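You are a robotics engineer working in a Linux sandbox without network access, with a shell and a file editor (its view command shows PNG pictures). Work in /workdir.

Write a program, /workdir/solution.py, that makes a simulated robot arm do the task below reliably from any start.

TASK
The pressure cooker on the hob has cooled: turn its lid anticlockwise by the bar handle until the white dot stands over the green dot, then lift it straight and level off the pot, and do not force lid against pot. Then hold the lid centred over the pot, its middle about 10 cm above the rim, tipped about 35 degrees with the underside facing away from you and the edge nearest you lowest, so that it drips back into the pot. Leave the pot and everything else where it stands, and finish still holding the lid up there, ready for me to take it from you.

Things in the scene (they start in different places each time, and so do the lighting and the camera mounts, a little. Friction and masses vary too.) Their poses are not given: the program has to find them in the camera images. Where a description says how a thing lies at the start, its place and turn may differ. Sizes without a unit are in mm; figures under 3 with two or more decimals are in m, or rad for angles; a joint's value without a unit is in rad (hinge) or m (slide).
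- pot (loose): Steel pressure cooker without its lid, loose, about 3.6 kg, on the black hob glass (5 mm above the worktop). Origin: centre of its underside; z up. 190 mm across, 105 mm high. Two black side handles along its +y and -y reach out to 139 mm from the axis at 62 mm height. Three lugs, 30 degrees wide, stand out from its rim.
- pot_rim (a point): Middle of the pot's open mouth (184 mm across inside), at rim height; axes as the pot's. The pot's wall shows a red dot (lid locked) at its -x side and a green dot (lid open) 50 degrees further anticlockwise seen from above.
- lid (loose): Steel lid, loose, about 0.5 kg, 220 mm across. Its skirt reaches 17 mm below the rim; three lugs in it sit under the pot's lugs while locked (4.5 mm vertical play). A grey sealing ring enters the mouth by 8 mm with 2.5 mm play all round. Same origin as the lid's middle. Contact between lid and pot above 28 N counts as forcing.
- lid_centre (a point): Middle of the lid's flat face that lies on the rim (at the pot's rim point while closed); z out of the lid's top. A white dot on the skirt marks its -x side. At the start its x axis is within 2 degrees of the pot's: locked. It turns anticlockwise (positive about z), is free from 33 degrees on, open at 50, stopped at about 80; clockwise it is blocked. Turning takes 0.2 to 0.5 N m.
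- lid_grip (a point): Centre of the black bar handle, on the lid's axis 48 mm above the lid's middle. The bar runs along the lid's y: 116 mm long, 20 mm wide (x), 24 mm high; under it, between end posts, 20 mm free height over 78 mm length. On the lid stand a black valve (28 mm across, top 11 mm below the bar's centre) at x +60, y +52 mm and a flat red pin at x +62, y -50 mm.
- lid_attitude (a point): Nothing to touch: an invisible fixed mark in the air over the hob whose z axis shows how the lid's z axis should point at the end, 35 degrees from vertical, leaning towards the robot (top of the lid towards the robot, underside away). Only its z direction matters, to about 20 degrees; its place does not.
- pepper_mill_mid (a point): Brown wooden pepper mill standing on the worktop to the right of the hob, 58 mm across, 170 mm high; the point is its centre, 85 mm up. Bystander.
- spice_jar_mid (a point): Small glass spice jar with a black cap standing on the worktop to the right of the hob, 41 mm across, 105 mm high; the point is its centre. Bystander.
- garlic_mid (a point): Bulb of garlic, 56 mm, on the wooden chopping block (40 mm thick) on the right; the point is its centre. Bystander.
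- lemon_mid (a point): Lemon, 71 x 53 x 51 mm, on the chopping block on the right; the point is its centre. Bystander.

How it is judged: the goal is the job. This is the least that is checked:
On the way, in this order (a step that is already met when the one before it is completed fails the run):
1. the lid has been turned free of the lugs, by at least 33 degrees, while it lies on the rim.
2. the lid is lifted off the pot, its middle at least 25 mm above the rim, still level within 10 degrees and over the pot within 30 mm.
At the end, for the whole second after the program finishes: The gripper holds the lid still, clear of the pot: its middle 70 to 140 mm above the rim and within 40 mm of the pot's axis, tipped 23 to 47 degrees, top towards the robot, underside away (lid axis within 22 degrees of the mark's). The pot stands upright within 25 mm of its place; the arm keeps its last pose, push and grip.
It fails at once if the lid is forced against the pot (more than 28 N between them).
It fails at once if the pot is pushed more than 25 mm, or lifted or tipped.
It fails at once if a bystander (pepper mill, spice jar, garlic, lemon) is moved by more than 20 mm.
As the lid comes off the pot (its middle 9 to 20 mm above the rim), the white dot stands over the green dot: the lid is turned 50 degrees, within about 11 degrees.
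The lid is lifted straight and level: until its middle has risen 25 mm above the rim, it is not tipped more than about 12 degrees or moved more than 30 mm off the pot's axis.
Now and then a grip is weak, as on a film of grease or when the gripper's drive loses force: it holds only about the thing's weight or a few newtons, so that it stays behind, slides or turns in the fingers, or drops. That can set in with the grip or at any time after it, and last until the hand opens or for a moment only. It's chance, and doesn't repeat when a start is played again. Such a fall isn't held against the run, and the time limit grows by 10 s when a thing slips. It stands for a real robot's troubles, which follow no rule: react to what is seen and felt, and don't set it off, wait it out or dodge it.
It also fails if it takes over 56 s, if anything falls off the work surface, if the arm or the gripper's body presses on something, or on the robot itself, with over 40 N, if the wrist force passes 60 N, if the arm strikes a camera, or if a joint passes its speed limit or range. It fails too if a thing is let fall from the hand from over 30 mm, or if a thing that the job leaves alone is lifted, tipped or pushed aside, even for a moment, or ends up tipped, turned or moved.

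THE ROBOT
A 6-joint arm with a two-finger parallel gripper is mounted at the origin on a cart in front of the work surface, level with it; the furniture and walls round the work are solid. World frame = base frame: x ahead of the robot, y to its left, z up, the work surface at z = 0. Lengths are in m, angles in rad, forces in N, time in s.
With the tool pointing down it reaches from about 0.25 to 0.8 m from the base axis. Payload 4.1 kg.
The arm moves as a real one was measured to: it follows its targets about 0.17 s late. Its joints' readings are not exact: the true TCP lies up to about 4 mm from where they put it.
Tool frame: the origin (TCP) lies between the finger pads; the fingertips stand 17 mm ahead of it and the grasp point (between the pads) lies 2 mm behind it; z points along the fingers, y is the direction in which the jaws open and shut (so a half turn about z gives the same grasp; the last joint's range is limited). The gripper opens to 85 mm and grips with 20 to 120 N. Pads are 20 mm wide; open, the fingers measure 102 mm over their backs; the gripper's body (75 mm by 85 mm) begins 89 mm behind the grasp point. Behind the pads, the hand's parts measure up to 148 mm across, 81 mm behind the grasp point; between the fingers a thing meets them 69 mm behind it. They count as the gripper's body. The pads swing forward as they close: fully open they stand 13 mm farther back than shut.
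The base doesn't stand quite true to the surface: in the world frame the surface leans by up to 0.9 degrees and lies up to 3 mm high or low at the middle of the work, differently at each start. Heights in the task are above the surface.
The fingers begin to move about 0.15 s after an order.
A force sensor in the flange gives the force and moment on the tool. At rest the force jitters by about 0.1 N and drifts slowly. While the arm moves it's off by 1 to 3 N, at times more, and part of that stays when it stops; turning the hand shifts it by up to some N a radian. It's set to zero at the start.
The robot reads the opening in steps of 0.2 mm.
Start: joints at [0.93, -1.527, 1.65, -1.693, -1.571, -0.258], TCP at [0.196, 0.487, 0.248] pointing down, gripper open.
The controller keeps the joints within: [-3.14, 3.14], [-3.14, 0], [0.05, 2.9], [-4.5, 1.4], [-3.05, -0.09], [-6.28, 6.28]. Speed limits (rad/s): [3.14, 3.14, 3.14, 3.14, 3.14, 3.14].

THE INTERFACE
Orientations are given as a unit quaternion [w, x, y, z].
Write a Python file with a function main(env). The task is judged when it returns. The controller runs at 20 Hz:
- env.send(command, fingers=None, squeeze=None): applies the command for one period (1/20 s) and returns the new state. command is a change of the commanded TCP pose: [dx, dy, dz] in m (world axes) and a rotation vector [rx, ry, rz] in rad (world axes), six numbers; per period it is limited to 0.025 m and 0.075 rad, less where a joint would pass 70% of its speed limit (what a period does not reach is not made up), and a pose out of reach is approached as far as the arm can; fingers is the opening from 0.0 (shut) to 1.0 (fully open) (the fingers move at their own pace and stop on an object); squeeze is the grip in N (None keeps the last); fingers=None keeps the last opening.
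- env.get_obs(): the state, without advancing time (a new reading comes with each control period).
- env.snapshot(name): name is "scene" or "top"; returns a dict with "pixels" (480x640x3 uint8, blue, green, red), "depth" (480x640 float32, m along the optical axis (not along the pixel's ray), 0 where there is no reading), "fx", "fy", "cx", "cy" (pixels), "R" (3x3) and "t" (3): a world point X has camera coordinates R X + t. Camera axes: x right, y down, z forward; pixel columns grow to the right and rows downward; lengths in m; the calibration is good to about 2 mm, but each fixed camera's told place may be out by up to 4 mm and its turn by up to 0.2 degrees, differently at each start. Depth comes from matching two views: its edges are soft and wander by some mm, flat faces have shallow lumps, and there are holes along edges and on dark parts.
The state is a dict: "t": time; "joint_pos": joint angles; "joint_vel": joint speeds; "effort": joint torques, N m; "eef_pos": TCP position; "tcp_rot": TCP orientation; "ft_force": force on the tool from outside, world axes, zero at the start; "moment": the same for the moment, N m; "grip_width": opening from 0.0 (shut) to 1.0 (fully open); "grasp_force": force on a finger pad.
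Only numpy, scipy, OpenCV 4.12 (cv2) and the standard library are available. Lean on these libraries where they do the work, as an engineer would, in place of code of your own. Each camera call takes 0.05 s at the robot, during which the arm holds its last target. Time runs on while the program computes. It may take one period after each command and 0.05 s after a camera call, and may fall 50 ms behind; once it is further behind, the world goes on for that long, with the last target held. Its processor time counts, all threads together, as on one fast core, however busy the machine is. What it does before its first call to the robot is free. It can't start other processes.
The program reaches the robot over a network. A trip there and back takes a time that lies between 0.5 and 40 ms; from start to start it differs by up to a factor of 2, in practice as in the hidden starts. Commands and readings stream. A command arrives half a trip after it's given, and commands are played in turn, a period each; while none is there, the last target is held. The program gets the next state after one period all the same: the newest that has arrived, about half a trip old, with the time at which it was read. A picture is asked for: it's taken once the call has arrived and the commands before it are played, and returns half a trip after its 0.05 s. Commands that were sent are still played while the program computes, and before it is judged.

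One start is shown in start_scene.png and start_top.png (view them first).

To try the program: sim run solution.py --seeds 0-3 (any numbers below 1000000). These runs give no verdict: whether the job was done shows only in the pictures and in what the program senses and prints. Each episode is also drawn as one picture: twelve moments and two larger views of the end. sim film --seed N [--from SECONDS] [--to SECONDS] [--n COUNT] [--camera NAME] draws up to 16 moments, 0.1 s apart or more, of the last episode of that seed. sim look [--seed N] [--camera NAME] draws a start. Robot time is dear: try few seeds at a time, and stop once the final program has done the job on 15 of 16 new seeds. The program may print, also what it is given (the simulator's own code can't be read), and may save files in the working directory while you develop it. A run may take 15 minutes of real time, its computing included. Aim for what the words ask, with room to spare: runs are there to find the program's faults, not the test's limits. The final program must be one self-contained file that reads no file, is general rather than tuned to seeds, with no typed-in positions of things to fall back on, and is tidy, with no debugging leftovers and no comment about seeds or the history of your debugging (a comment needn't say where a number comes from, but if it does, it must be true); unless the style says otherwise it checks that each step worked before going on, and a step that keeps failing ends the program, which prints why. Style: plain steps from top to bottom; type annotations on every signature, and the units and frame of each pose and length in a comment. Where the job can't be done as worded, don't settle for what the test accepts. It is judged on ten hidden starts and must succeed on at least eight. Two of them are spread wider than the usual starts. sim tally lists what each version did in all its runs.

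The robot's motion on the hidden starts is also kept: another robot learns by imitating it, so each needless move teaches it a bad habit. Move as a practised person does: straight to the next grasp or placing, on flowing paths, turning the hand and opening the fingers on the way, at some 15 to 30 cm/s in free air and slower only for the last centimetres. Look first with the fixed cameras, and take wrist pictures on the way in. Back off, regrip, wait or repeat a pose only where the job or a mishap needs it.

View /workdir/start_scene.png

View /workdir/start_top.png

```bash
cd /workdir; ls -la; sim --help; sim run --help; sim look --help; sim film --help; nproc; python3 -c "import cv2,scipy,numpy;print(cv2.__version__,scipy.__version__,numpy.__version__)"; python3 -c "import matplotlib"
```

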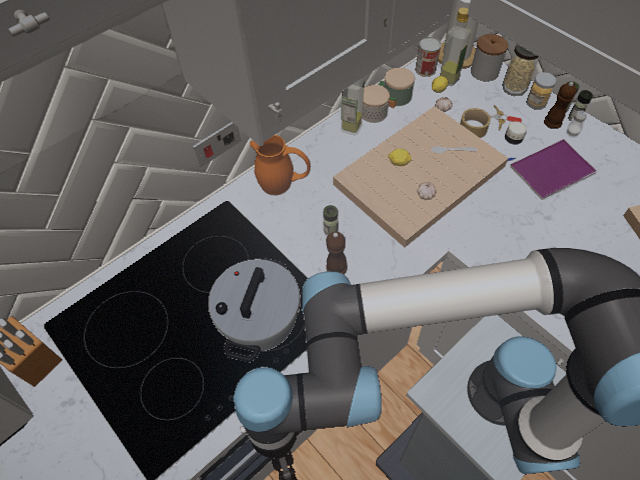

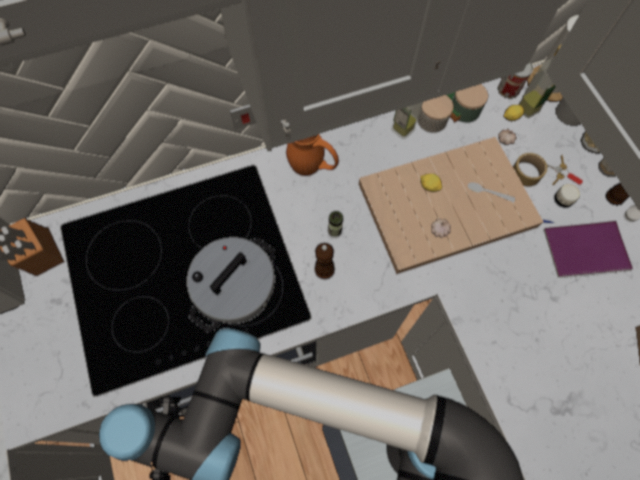

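```text
total 892
drwxr-xr-x  3 agent agent   4096 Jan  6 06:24 .
drwxr-xr-x 23 root  root    4096 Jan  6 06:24 ..
drwxr-xr-x  2 agent agent   4096 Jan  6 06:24 pics
-rw-r--r--  1 agent agent 478687 Jan  1  1970 start_scene.png
-rw-r--r--  1 agent agent 419801 Jan  1  1970 start_top.png
usage: sim [-h] {run,look,film,tally} ...

positional arguments:
  {run,look,film,tally}

options:
  -h, --help            show this help message and exit
usage: sim run [-h] [--seeds SEEDS] [--film] program

positional arguments:
  program

options:
  -h, --help     show this help message and exit
  --seeds SEEDS
  --film
usage: sim look [-h] [--seed SEED] [--camera CAMERA]

options:
  -h, --help       show this help message and exit
  --seed SEED
  --camera CAMERA
usage: sim film [-h] [--seed SEED] [--from START] [--to STOP] [--n N]
                [--camera CAMERA]

options:
  -h, --help       show this help message and exit
  --seed SEED
  --from START
  --to STOP
  --n N
  --camera CAMERA
4
4.12.0 1.16.1 2.3.5
Traceback (most recent call last):
  File "<string>", line 1, in <module>
    import matplotlib
ModuleNotFoundError: No module named 'matplotlib'
```

```bash
cd /workdir; mkdir -p dev data; cat > dev/cap.py <<'E'
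import pickle, time, os, numpy as np
def main(env):
    o=env.get_obs()
    d={'obs':o,'scene':env.snapshot('scene'),'top':env.snapshot('top')}
    n=len(os.listdir('data'))
    pickle.dump(d,open('data/cap_%d_%d.pkl'%(n,int(abs(d['top']['t'][0])*1e6)),'wb'))
    print(o)
    for k in('scene','top'):
        s=d[k];print(k,s['fx'],s['fy'],s['cx'],s['cy'],-s['R'].T@s['t'],s['R'][2])
E
sim run dev/cap.py --seeds 0-5; ls data pics; sim tally
```

```text
seed 0: ran (1.41 s)
  peaks (forces smoothed over 0.04 s; joint_speed as a share of its limit): {'wrist_N': 0.02, 'joint_speed': 0.0}
  printed:
    {'t': 0.0, 'joint_pos': array([ 0.92988 , -1.527108,  1.649628, -1.6932  , -1.5708  , -0.258144]), 'joint_vel': array([ 6.89294569e-04, -4.28311796e-04, -1.19203351e-03, -2.43134306e-05,
           -8.26873025e-04,  1.46014581e-04]), 'effort': array([-1.25899285e-02, -2.50974026e+01, -2.29420065e+01, -2.53068500e+00,
           -6.03289098e-03,  8.18774917e-03]), 'eef_pos': array([0.19609631, 0.48697922, 0.24814907]), 'tcp_rot': array([ 2.09039856e-05,  8.28701876e-01,  5.59690269e-01, -5.43081697e-05]), 'ft_force': array([0., 0., 0.]), 'moment': array([-9.05127934e-05, -1.27354392e-03,  7.70379962e-04]), 'grasp_force': 0.0, 'grip_width': 0.9996955503512879}
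    scene 543.2134712713387 543.2134712713387 328.183177074866 235.38755034961585 [-0.0212378   0.53919454  1.29127494] [ 0.39871758 -0.36182727 -0.84267747]
    top 522.1965492642603 522.1965492642603 314.5024055830029 235.98510178842653 [0.08649661 0.26094443 1.36097851] [ 0.35551276 -0.14202792 -0.92381749]
seed 1: ran (1.41 s)
  peaks (forces smoothed over 0.04 s; joint_speed as a share of its limit): {'wrist_N': 0.02, 'joint_speed': 0.0}
  printed:
    {'t': 0.0, 'joint_pos': array([ 0.929904, -1.527096,  1.649604, -1.693212, -1.5708  , -0.258096]), 'joint_vel': array([-2.28208201e-04,  1.44174188e-04, -2.35076744e-04,  2.96305787e-06,
            9.70059965e-04,  5.60895141e-04]), 'effort': array([-3.55392459e-01, -2.45245656e+01, -2.29914694e+01, -2.55217190e+00,
            9.21745764e-03,  1.90146985e-02]), 'eef_pos': array([0.19609219, 0.48699408, 0.24815592]), 'tcp_rot': array([ 1.69504673e-05,  8.28708592e-01,  5.59680325e-01, -4.29780645e-05]), 'ft_force': array([0., 0., 0.]), 'moment': array([0.0147611 , 0.00984016, 0.00556214]), 'grasp_force': 0.0, 'grip_width': 0.9996955503512879}
    scene 543.2134712713387 543.2134712713387 328.183177074866 235.38755034961585 [0.00978327 0.56881982 1.2951823 ] [ 0.40508249 -0.35736135 -0.84154681]
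    top 522.1965492642603 522.1965492642603 314.5024055830029 235.98510178842653 [0.10523762 0.26196773 1.35883094] [ 0.32158019 -0.15730266 -0.93372483]
seed 2: ran (1.41 s)
  peaks (forces smoothed over 0.04 s; joint_speed as a share of its limit): {'wrist_N': 0.02, 'joint_speed': 0.0}
  printed:
    {'t': 0.0, 'joint_pos': array([ 0.929928, -1.527096,  1.649616, -1.6932  , -1.570812, -0.258072]), 'joint_vel': array([ 3.88176004e-05, -2.09797096e-04,  6.65266929e-04,  2.63875415e-04,
            6.86297086e-04, -7.89297503e-04]), 'effort': array([ 6.47599034e-02, -2.52791697e+01, -2.29279895e+01, -2.52540456e+00,
           -2.59635572e-03, -1.47227435e-02]), 'eef_pos': array([0.19607878, 0.48699062, 0.24814885]), 'tcp_rot': array([ 2.65718729e-05,  8.28708592e-01,  5.59680325e-01, -5.23290427e-05]), 'ft_force': array([0., 0., 0.]), 'moment': array([-0.0002266 ,  0.00214447,  0.00161713]), 'grasp_force': 0.0, 'grip_width': 0.9996955503512879}
    scene 543.2134712713387 543.2134712713387 328.183177074866 235.38755034961585 [-0.02902193  0.53455376  1.29788322] [ 0.40957689 -0.35341922 -0.84103604]
    top 522.1965492642603 522.1965492642603 314.5024055830029 235.98510178842653 [0.06926888 0.23992118 1.38030016] [ 0.35042702 -0.1335385  -0.92702124]
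seed 3: ran (1.41 s)
  peaks (forces smoothed over 0.04 s; joint_speed as a share of its limit): {'wrist_N': 0.03, 'joint_speed': 0.0}
  printed:
    {'t': 0.0, 'joint_pos': array([ 0.929904, -1.527096,  1.649592, -1.6932  , -1.570776, -0.258096]), 'joint_vel': array([-0.00045229,  0.00050573, -0.00051938,  0.00138987, -0.0009945 ,
           -0.00058556]), 'effort': array([ 4.25386099e-01, -2.54058561e+01, -2.29221690e+01, -2.49838455e+00,
            2.98286010e-02, -2.95529165e-03]), 'eef_pos': array([0.19608693, 0.48699872, 0.24816058]), 'tcp_rot': array([ 5.62111474e-06,  8.28708593e-01,  5.59680325e-01, -4.69335379e-05]), 'ft_force': array([0., 0., 0.]), 'moment': array([-0.01162059,  0.0018201 ,  0.00885867]), 'grasp_force': 0.0, 'grip_width': 0.9996955503512879}
    scene 543.2134712713387 543.2134712713387 328.183177074866 235.38755034961585 [-0.03597456  0.55367921  1.29037852] [ 0.42072791 -0.35401858 -0.83525976]
    top 522.1965492642603 522.1965492642603 314.5024055830029 235.98510178842653 [0.06797517 0.24781293 1.36705263] [ 0.35363624 -0.1393602  -0.92494332]
seed 4: ran (1.4 s)
  peaks (forces smoothed over 0.04 s; joint_speed as a share of its limit): {'wrist_N': 0.02, 'joint_speed': 0.0}
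  printed:
    {'t': 0.0, 'joint_pos': array([ 0.929904, -1.527096,  1.649604, -1.693188, -1.570788, -0.258096]), 'joint_vel': array([-6.42330119e-05,  2.50834371e-04, -3.63845691e-05, -6.62618598e-04,
           -3.71383918e-04,  2.22970177e-04]), 'effort': array([-2.52766047e-01, -2.45876958e+01, -2.30054930e+01, -2.54642345e+00,
           -2.30755719e-02, -1.12140144e-02]), 'eef_pos': array([0.1960852 , 0.48699056, 0.24815352]), 'tcp_rot': array([ 1.52412644e-05,  8.28708592e-01,  5.59680325e-01, -5.62851538e-05]), 'ft_force': array([0., 0., 0.]), 'moment': array([ 0.0020614 , -0.00385551,  0.01804189]), 'grasp_force': 0.0, 'grip_width': 0.9996955503512879}
    scene 543.2134712713387 543.2134712713387 328.183177074866 235.38755034961585 [1.04868565e-03 5.74811091e-01 1.31506761e+00] [ 0.39372045 -0.37029393 -0.84134809]
    top 522.1965492642603 522.1965492642603 314.5024055830029 235.98510178842653 [0.10179681 0.2639246  1.35736769] [ 0.34928811 -0.15793085 -0.92361013]
seed 5: ran (1.41 s)
  peaks (forces smoothed over 0.04 s; joint_speed as a share of its limit): {'wrist_N': 0.03, 'joint_speed': 0.0}
  printed:
    {'t': 0.0, 'joint_pos': array([ 0.929916, -1.527108,  1.649604, -1.693224, -1.570788, -0.25812 ]), 'joint_vel': array([ 8.04025407e-05,  7.14846664e-04, -3.44495065e-04, -1.05552590e-03,
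            4.49874715e-04, -1.29315315e-04]), 'effort': array([-2.41852342e-02, -2.53421577e+01, -2.29522363e+01, -2.50732536e+00,
           -3.25767325e-02,  9.49538186e-03]), 'eef_pos': array([0.19608502, 0.48700051, 0.24816321]), 'tcp_rot': array([ 7.33011589e-06,  8.28698519e-01,  5.59695242e-01, -3.36264926e-05]), 'ft_force': array([0., 0., 0.]), 'moment': array([-0.01736335, -0.00610688, -0.00148134]), 'grasp_force': 0.0, 'grip_width': 0.9996955503512879}
    scene 543.2134712713387 543.2134712713387 328.183177074866 235.38755034961585 [-0.01715975  0.56009003  1.29356152] [ 0.42648315 -0.35941185 -0.83002123]
    top 522.1965492642603 522.1965492642603 314.5024055830029 235.98510178842653 [0.0630155  0.24244933 1.38351167] [ 0.36161851 -0.13875773 -0.9219427 ]
6 run
data:
cap_0_284570.pkl
cap_1_270732.pkl
cap_2_280937.pkl
cap_3_278971.pkl
cap_4_272704.pkl
cap_5_289257.pkl

pics:
version 1, dev/cap.py: 6 runs, on seeds 0-5; peak wrist force 0 N, highest fall 0 mm, largest shift of a thing to be left alone 0 mm
The program as it stands hasn't run.
```

```bash
cd /workdir; cat > dev/view.py <<'E'
import pickle,glob,numpy as np,cv2
def cloud(s):
    v,u=np.mgrid[:480,:640]; d=s['depth']
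    P=np.stack([(u-s['cx'])/s['fx']*d,(v-s['cy'])/s['fy']*d,d],-1)
    return (P-s['t'])@s['R']
for cam in('scene','top'):
  rows=[]
  for f in sorted(glob.glob('data/cap*')):
    s=pickle.load(open(f,'rb'))[cam]; W=cloud(s)
    m=((abs(W[...,2]-0.115)<0.012)&(s['depth']>0)&(W[...,0]>.3)&(W[...,0]<.75)).astype(np.uint8)
    n,l,st,c=cv2.connectedComponentsWithStats(m); k=1+st[1:,4].argmax(); u,v=c[k].astype(int)
    print(cam,np.median(W[l==k],0),st[k,4])
    a=cv2.resize(s['pixels'][v-65:v+75,u-70:u+70],None,fx=3.5,fy=3.5,interpolation=cv2.INTER_CUBIC)
    h=cv2.applyColorMap(np.clip(W[...,2]/0.2*255,0,255).astype(np.uint8),cv2.COLORMAP_TURBO);h[s['depth']==0]=0
    b=cv2.resize(h[v-65:v+75,u-70:u+70],None,fx=3.5,fy=3.5,interpolation=cv2.INTER_NEAREST)
    rows.append(np.hstack([a,b]))
  cv2.imwrite('dev/%s.png'%cam,np.hstack([np.vstack(rows[:3]),np.vstack(rows[3:6])]))
E
python3 dev/view.py
```

View /workdir/dev/scene.png

View /workdir/dev/top.png

```text
scene [0.54284981 0.28995521 0.11786617] 4162
scene [0.52656003 0.32269943 0.12111443] 3774
scene [0.58363616 0.27789861 0.11623846] 4350
scene [0.50834573 0.35061358 0.12203295] 3569
scene [0.52362951 0.34527859 0.12265632] 3387
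scene [0.55547362 0.34757725 0.12237709] 3367
top [0.54924586 0.28379002 0.10938674] 3987
top [0.53402685 0.29229609 0.11863101] 3893
top [0.55722384 0.25177006 0.12299544] 1871
top [0.51317469 0.29086553 0.12282179] 1320
top [0.52332421 0.32112489 0.12276735] 2828
top [0.55634779 0.32072402 0.11927249] 4321
```

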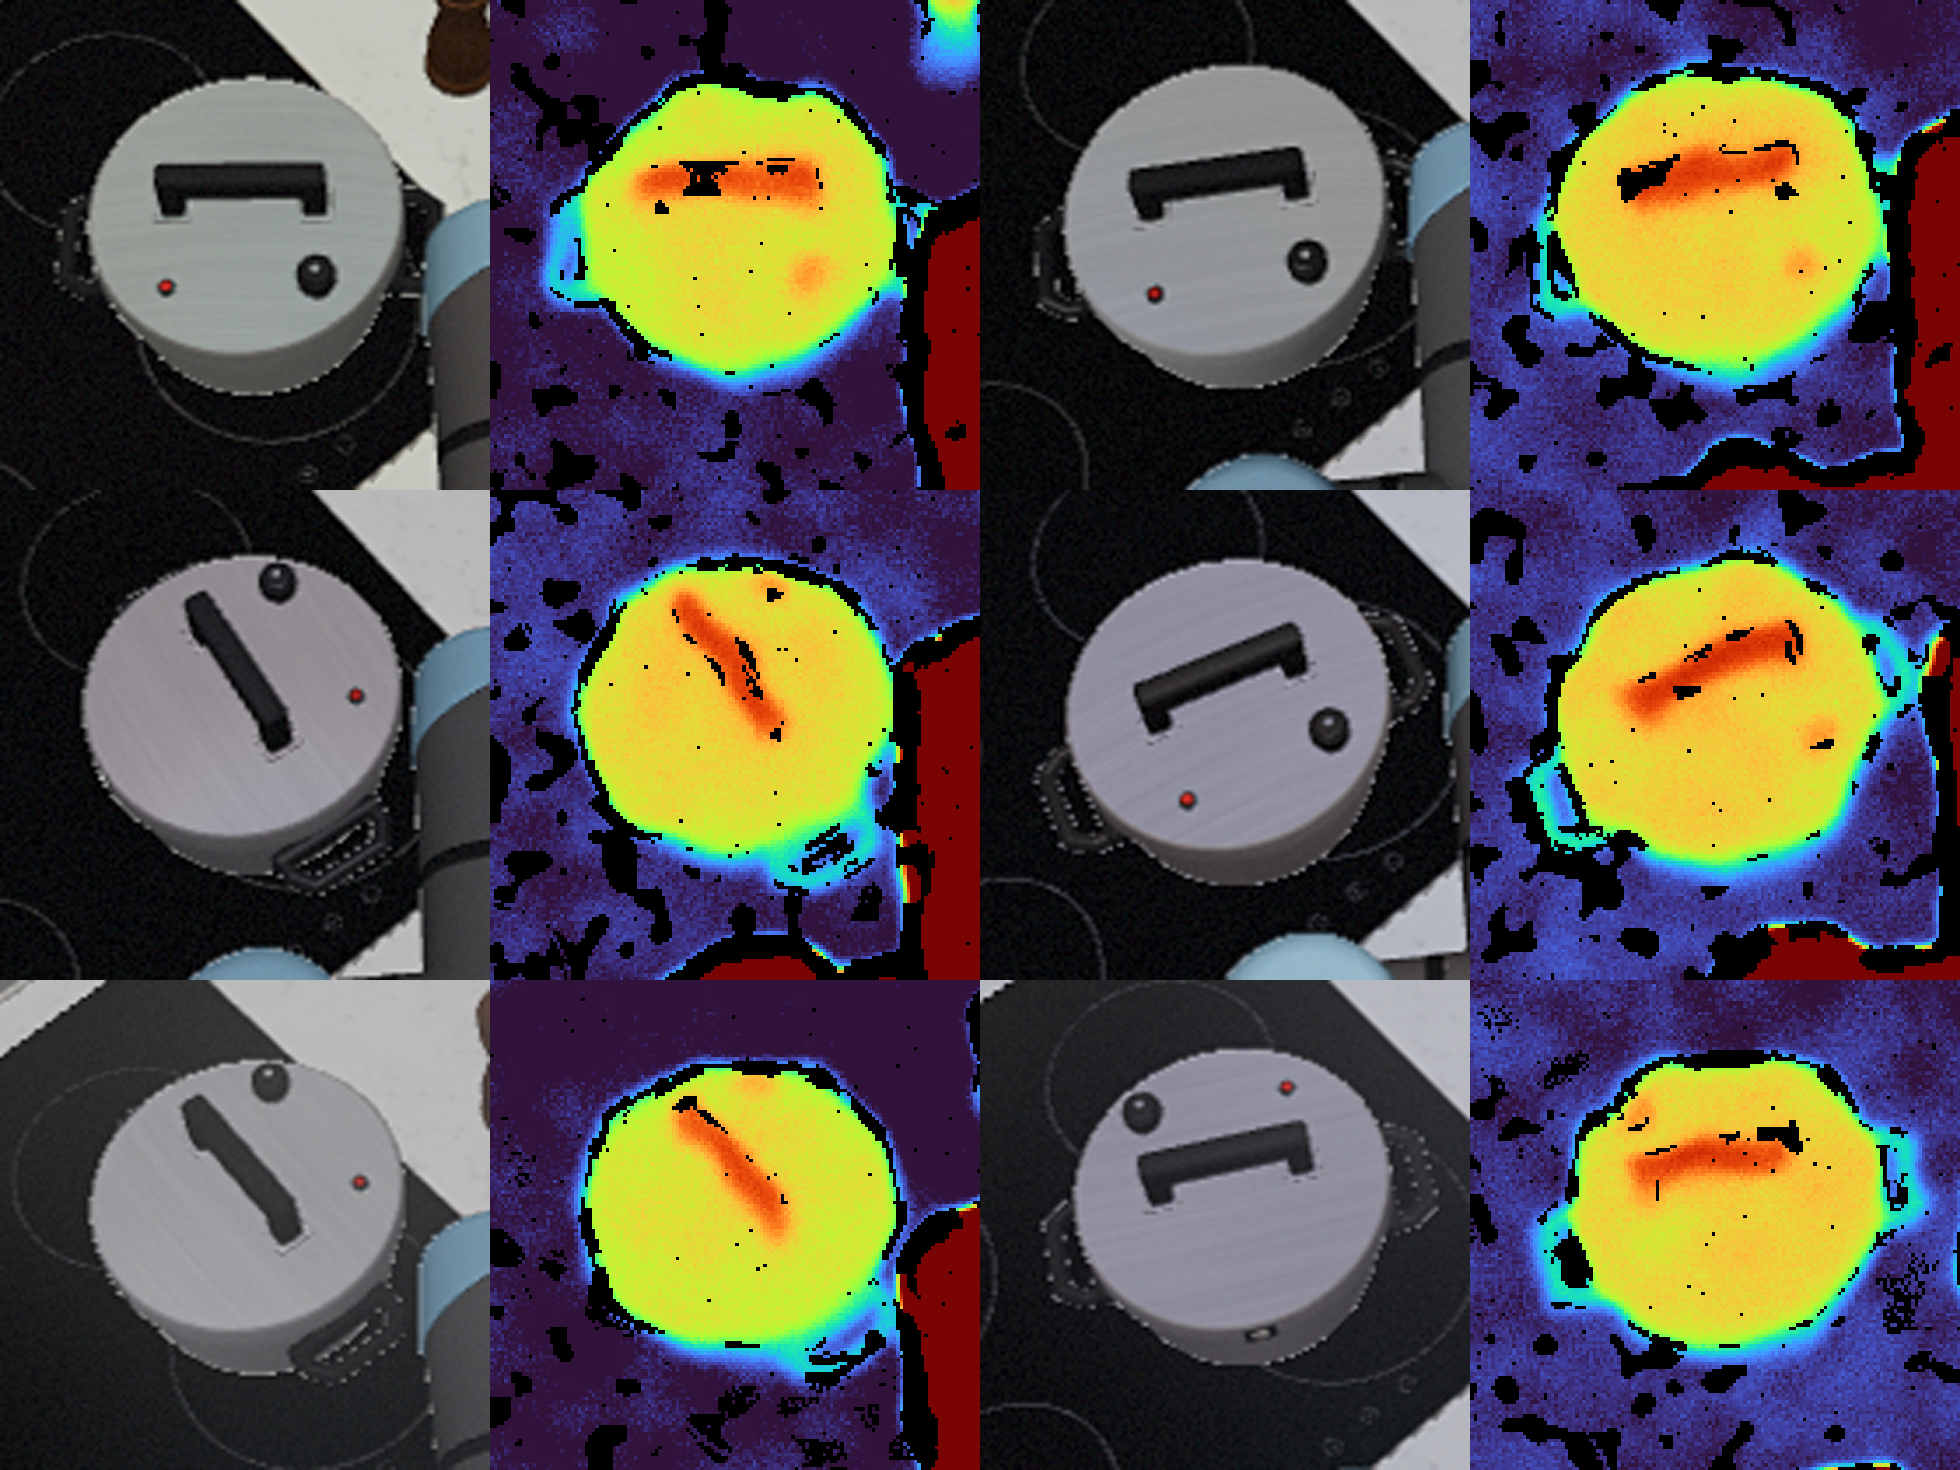

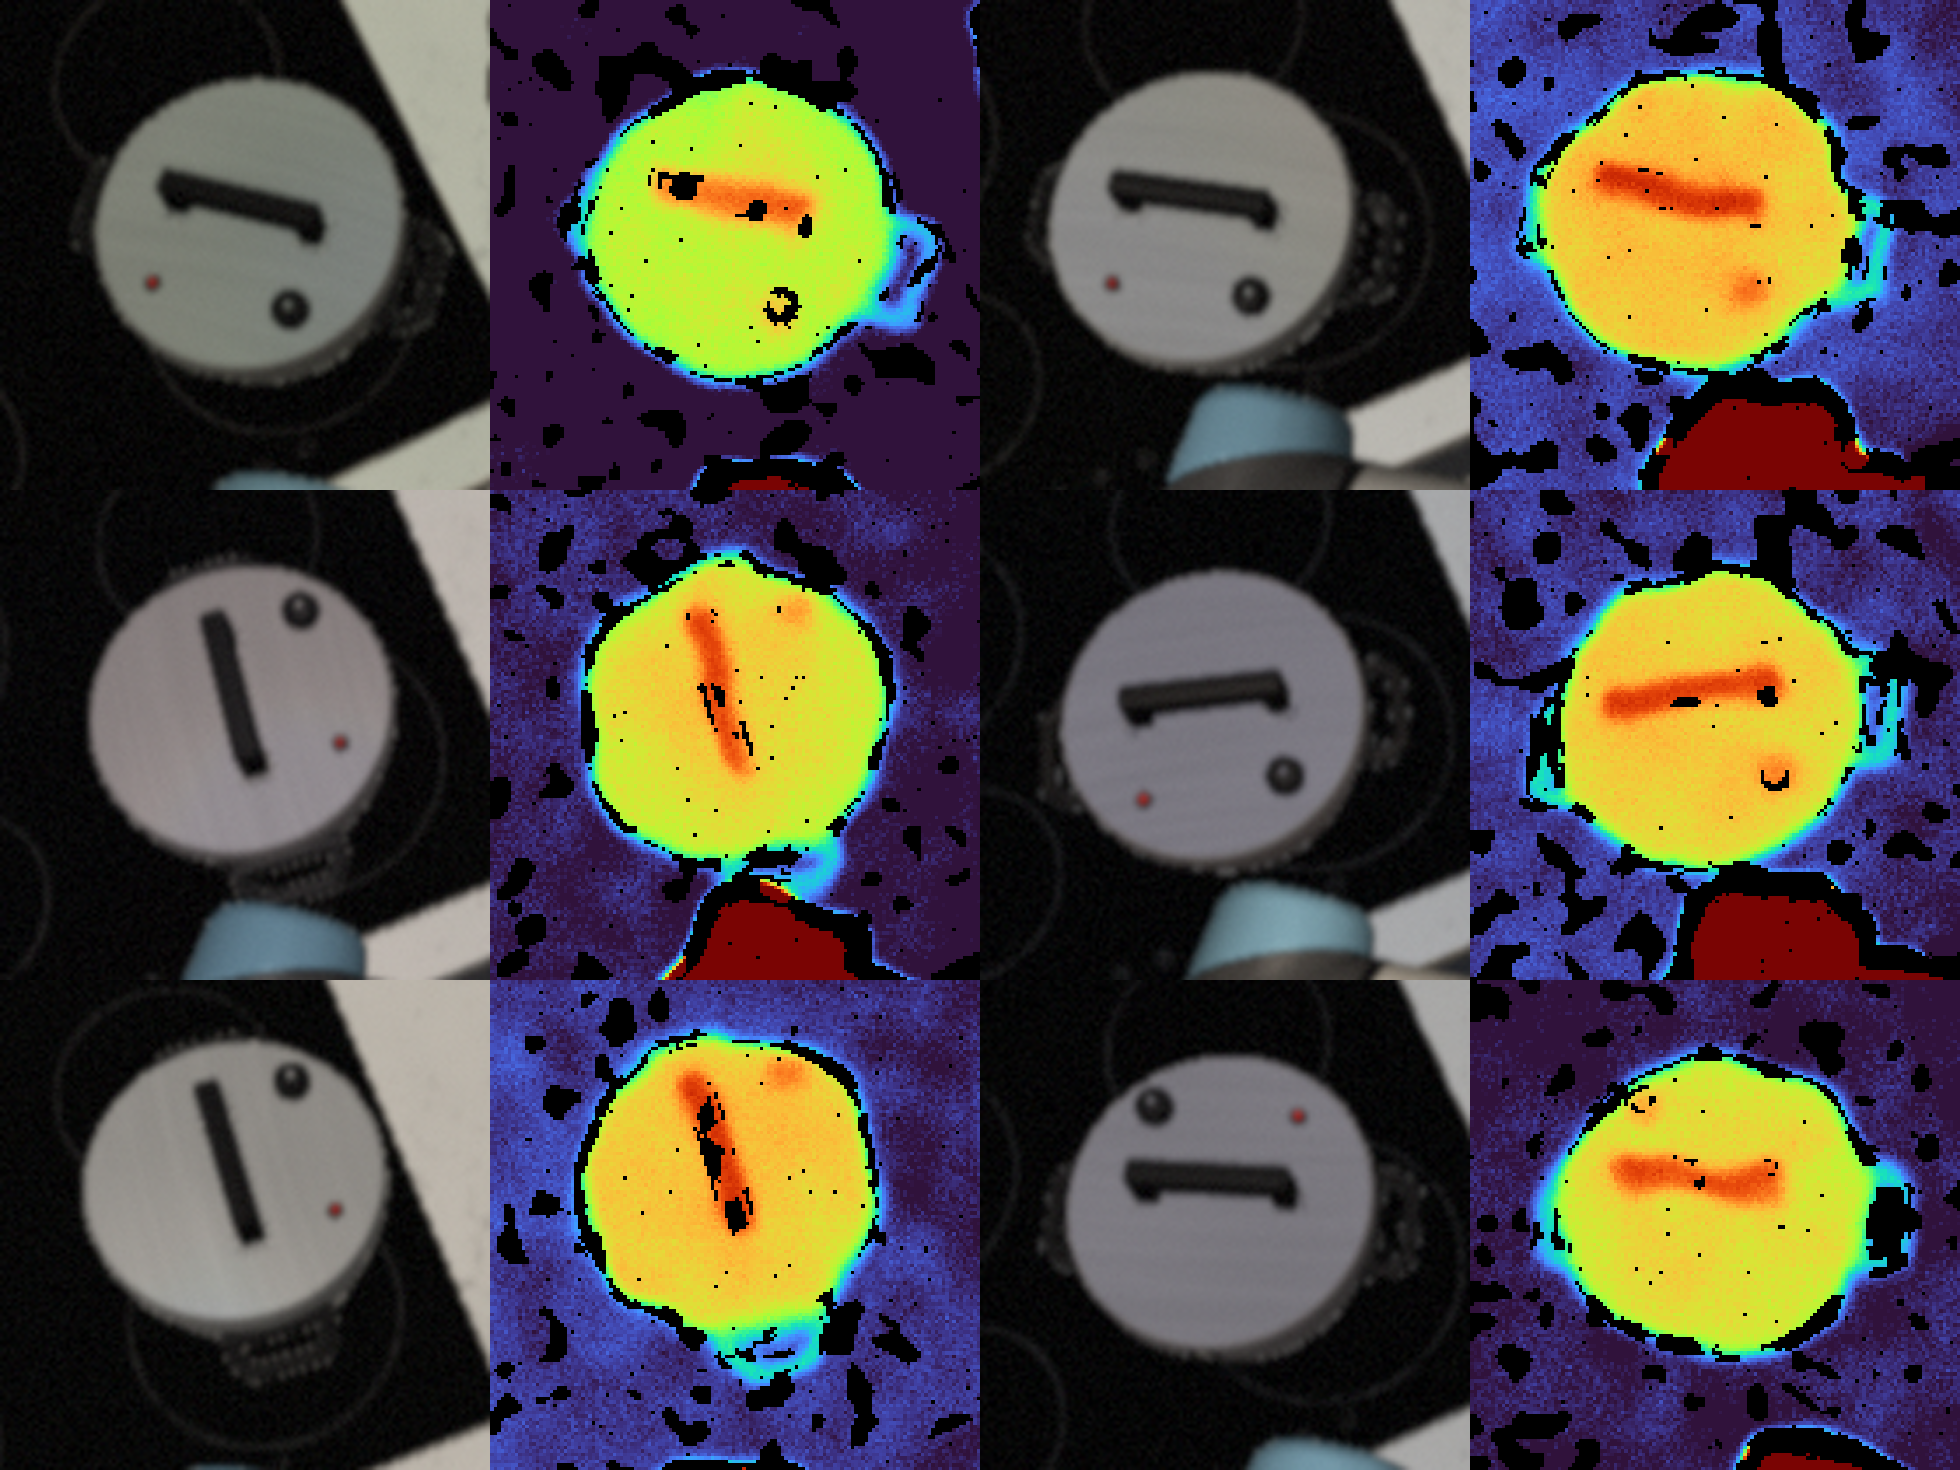

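```bash
cd /workdir; cat > dev/perc.py <<'E'
import pickle,glob,numpy as np,cv2,time
from scipy.optimize import least_squares
from scipy.spatial.transform import Rotation as Rot
def cloud(s):
    v,u=np.mgrid[:480,:640]; d=s['depth']
    P=np.stack([(u-s['cx'])/s['fx']*d,(v-s['cy'])/s['fy']*d,d],-1)
    return (P-s['t'])@s['R']
def proj(s,X):
    c=X@s['R'].T+s['t']; return np.stack([c[...,0]/c[...,2]*s['fx']+s['cx'],c[...,1]/c[...,2]*s['fy']+s['cy']],-1)
def box(x,y,z): return np.array([[a,b,c] for a in x for b in y for c in z])
a=np.linspace(0,2*np.pi,12,endpoint=False)
PARTS=[box((-.01,.01),(-.058,.058),(.036,.06)),box((-.01,.01),(.039,.058),(.016,.036)),box((-.01,.01),(-.058,-.039),(.016,.036)),
 np.array([[.06+.013*np.cos(t),.052+.013*np.sin(t),z] for t in a for z in(.02,.032)])]
def render(s,px,p,R):
    sd=np.full(len(px),1e3)
    for P in PARTS:
        q=proj(s,P@R.T+p); h=q[cv2.convexHull(q.astype(np.float32),returnPoints=False)[:,0]]
        e=np.roll(h,-1,0)-h; n=np.c_[e[:,1],-e[:,0]]/np.linalg.norm(e,axis=1)[:,None]
        sd=np.minimum(sd,(px@n.T-(n*h).sum(1)).max(1))
    return .5-.5*np.tanh(sd/1.0)
tiles=[]
for f in sorted(glob.glob('data/cap*')):
  D=pickle.load(open(f,'rb'))
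  for cam in('scene','top'):
    t0=time.time()
    s=D[cam];W=cloud(s)
    m=(abs(W[...,2]-.126)<.02)&(s['depth']>0)&(np.hypot(W[...,0],W[...,1])<.9)
    g=np.zeros((360,360),np.float32); ij=((W[m][:,:2]+.9)/.005).astype(int); g[ij[:,0],ij[:,1]]=1
    k=cv2.getStructuringElement(cv2.MORPH_ELLIPSE,(45,45)).astype(np.float32)
    sc=cv2.filter2D(g,-1,k/k.sum()); c=(np.array(np.unravel_index(sc.argmax(),sc.shape))+.5)*.005-.9
    mm=m&(np.linalg.norm(W[...,:2]-c,axis=-1)<.095); P=W[mm]; z=np.median(P[:,2]);P=P[abs(P[:,2]-z)<.006]
    pl=np.linalg.lstsq(np.c_[P[:,:2]-c,np.ones(len(P))],P[:,2],rcond=None)[0]
    ring=np.c_[c[0]+.1*np.cos(np.linspace(0,6.28,40)),c[1]+.1*np.sin(np.linspace(0,6.28,40)),np.full(40,.126)]
    M=np.zeros((480,640),np.uint8);cv2.fillConvexPoly(M,proj(s,ring).round().astype(np.int32),1)
    v,u=np.nonzero(M);px=np.c_[u,v].astype(float);G=s['pixels'].max(2)[v,u].astype(float)
    hi,lo=np.median(G),np.percentile(G,4);dark=np.clip((hi-G)/(hi-lo),0,1)
    res=lambda x:render(s,px,np.array([x[0],x[1],.11]),Rot.from_rotvec([0,0,x[2]]).as_matrix())-dark
    ys=np.radians(np.arange(0,360,15));y0=ys[np.argmin([(res([*c,y])**2).sum() for y in ys])]
    r=least_squares(res,[*c,y0],x_scale=[.001,.001,.02],ftol=1e-4)
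    print(cam,'score %.2f'%sc.max(),(c*1e3).round(),'fit',(r.x[:2]*1e3).round(1),np.degrees(r.x[2]).round(1),'cost %.2f'%(2*r.cost/(dark**2).sum()),'z %.1f'%(pl[2]*1e3),np.degrees(pl[:2]).round(2),'t %.2f'%(time.time()-t0))
    im=s['pixels'].copy();e=res(r.x);im[v,u]=np.clip(128+127*e,0,255)[:,None]
    cu,cv_=px.mean(0).astype(int);im=cv2.resize(im[cv_-55:cv_+55,cu-55:cu+55],None,fx=4,fy=4,interpolation=cv2.INTER_NEAREST)
    for t in np.linspace(0,6.28,60):
        q=(proj(s,np.array([r.x[0]+.11*np.cos(t),r.x[1]+.11*np.sin(t),.126]))-[cu-55,cv_-55]+.5)*4;cv2.circle(im,tuple(q.astype(int)),1,(0,0,255),-1)
    tiles.append(im)
cv2.imwrite('dev/fit.png',np.vstack([np.hstack(tiles[i:i+4]) for i in(0,4,8)]))
W=cloud(D['scene']);m=(D['scene']['depth']>0)&(W[...,0]>.45)&(W[...,2]>.2)&(W[...,1]>-.1)
for y in np.arange(-.1,.7,.1):
  for z in(.2,.3,.4,.5,.6,.7):
    k=m&(abs(W[...,1]-y)<.05)&(abs(W[...,2]-z-.05)<.05); print('%.2f'%(np.percentile(W[k][:,0],2) if k.sum()>5 else 0),end=' ')
  print('y',round(y,1))
E
python3 dev/perc.py
```

View /workdir/dev/fit.png

```text
scene score 0.82 [563. 273.] fit [563.4 274.6] 139.6 cost 0.11 z 119.6 [-0.67  0.01] t 0.17
top score 0.74 [558. 273.] fit [558.9 275.9] 139.2 cost 0.06 z 110.5 [ 0.11 -0.29] t 0.14
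scene score 0.84 [553. 303.] fit [555.2 303.7] 263.6 cost 0.07 z 123.8 [0.88 0.06] t 0.11
top score 0.86 [558. 298.] fit [553. 301.] 264.3 cost 0.05 z 122.3 [1.03 0.3 ] t 0.12
scene score 0.84 [598. 257.] fit [599.5 259.1] 265.7 cost 0.06 z 117.5 [ 0.72 -0.34] t 0.11
top score 0.85 [608. 257.] fit [607.7 258.7] 266.2 cost 0.04 z 129.0 [ 0.62 -0.48] t 0.11
scene score 0.83 [543. 338.] fit [540.1 334.1] 147.0 cost 0.10 z 125.1 [ 0.17 -0.04] t 0.11
top score 0.87 [548. 328.] fit [545.9 328.8] 147.1 cost 0.06 z 130.9 [0.36 0.19] t 0.10
scene score 0.86 [548. 338.] fit [548.1 336.2] 163.1 cost 0.11 z 126.0 [-0.23  0.07] t 0.10
top score 0.88 [548. 332.] fit [547.  335.5] 162.7 cost 0.05 z 126.8 [-0.38  0.72] t 0.10
scene score 0.84 [572. 322.] fit [576.1 322.5] 332.5 cost 0.09 z 125.4 [-0.67 -0.75] t 0.10
top score 0.85 [572. 328.] fit [574.8 325.3] 331.8 cost 0.06 z 121.0 [0.35 0.33] t 0.11
0.77 0.69 0.67 0.67 0.67 0.00 y -0.1
0.78 0.69 0.66 0.67 0.67 0.67 y 0.0
0.89 0.71 0.66 0.66 0.67 0.67 y 0.1
0.94 0.94 0.94 0.94 0.87 0.70 y 0.2
0.94 0.94 0.94 0.95 0.91 0.69 y 0.3
0.94 0.94 0.95 0.95 0.84 0.70 y 0.4
0.94 0.94 0.95 0.95 0.91 0.70 y 0.5
0.94 0.94 0.94 0.95 0.00 0.00 y 0.6
```

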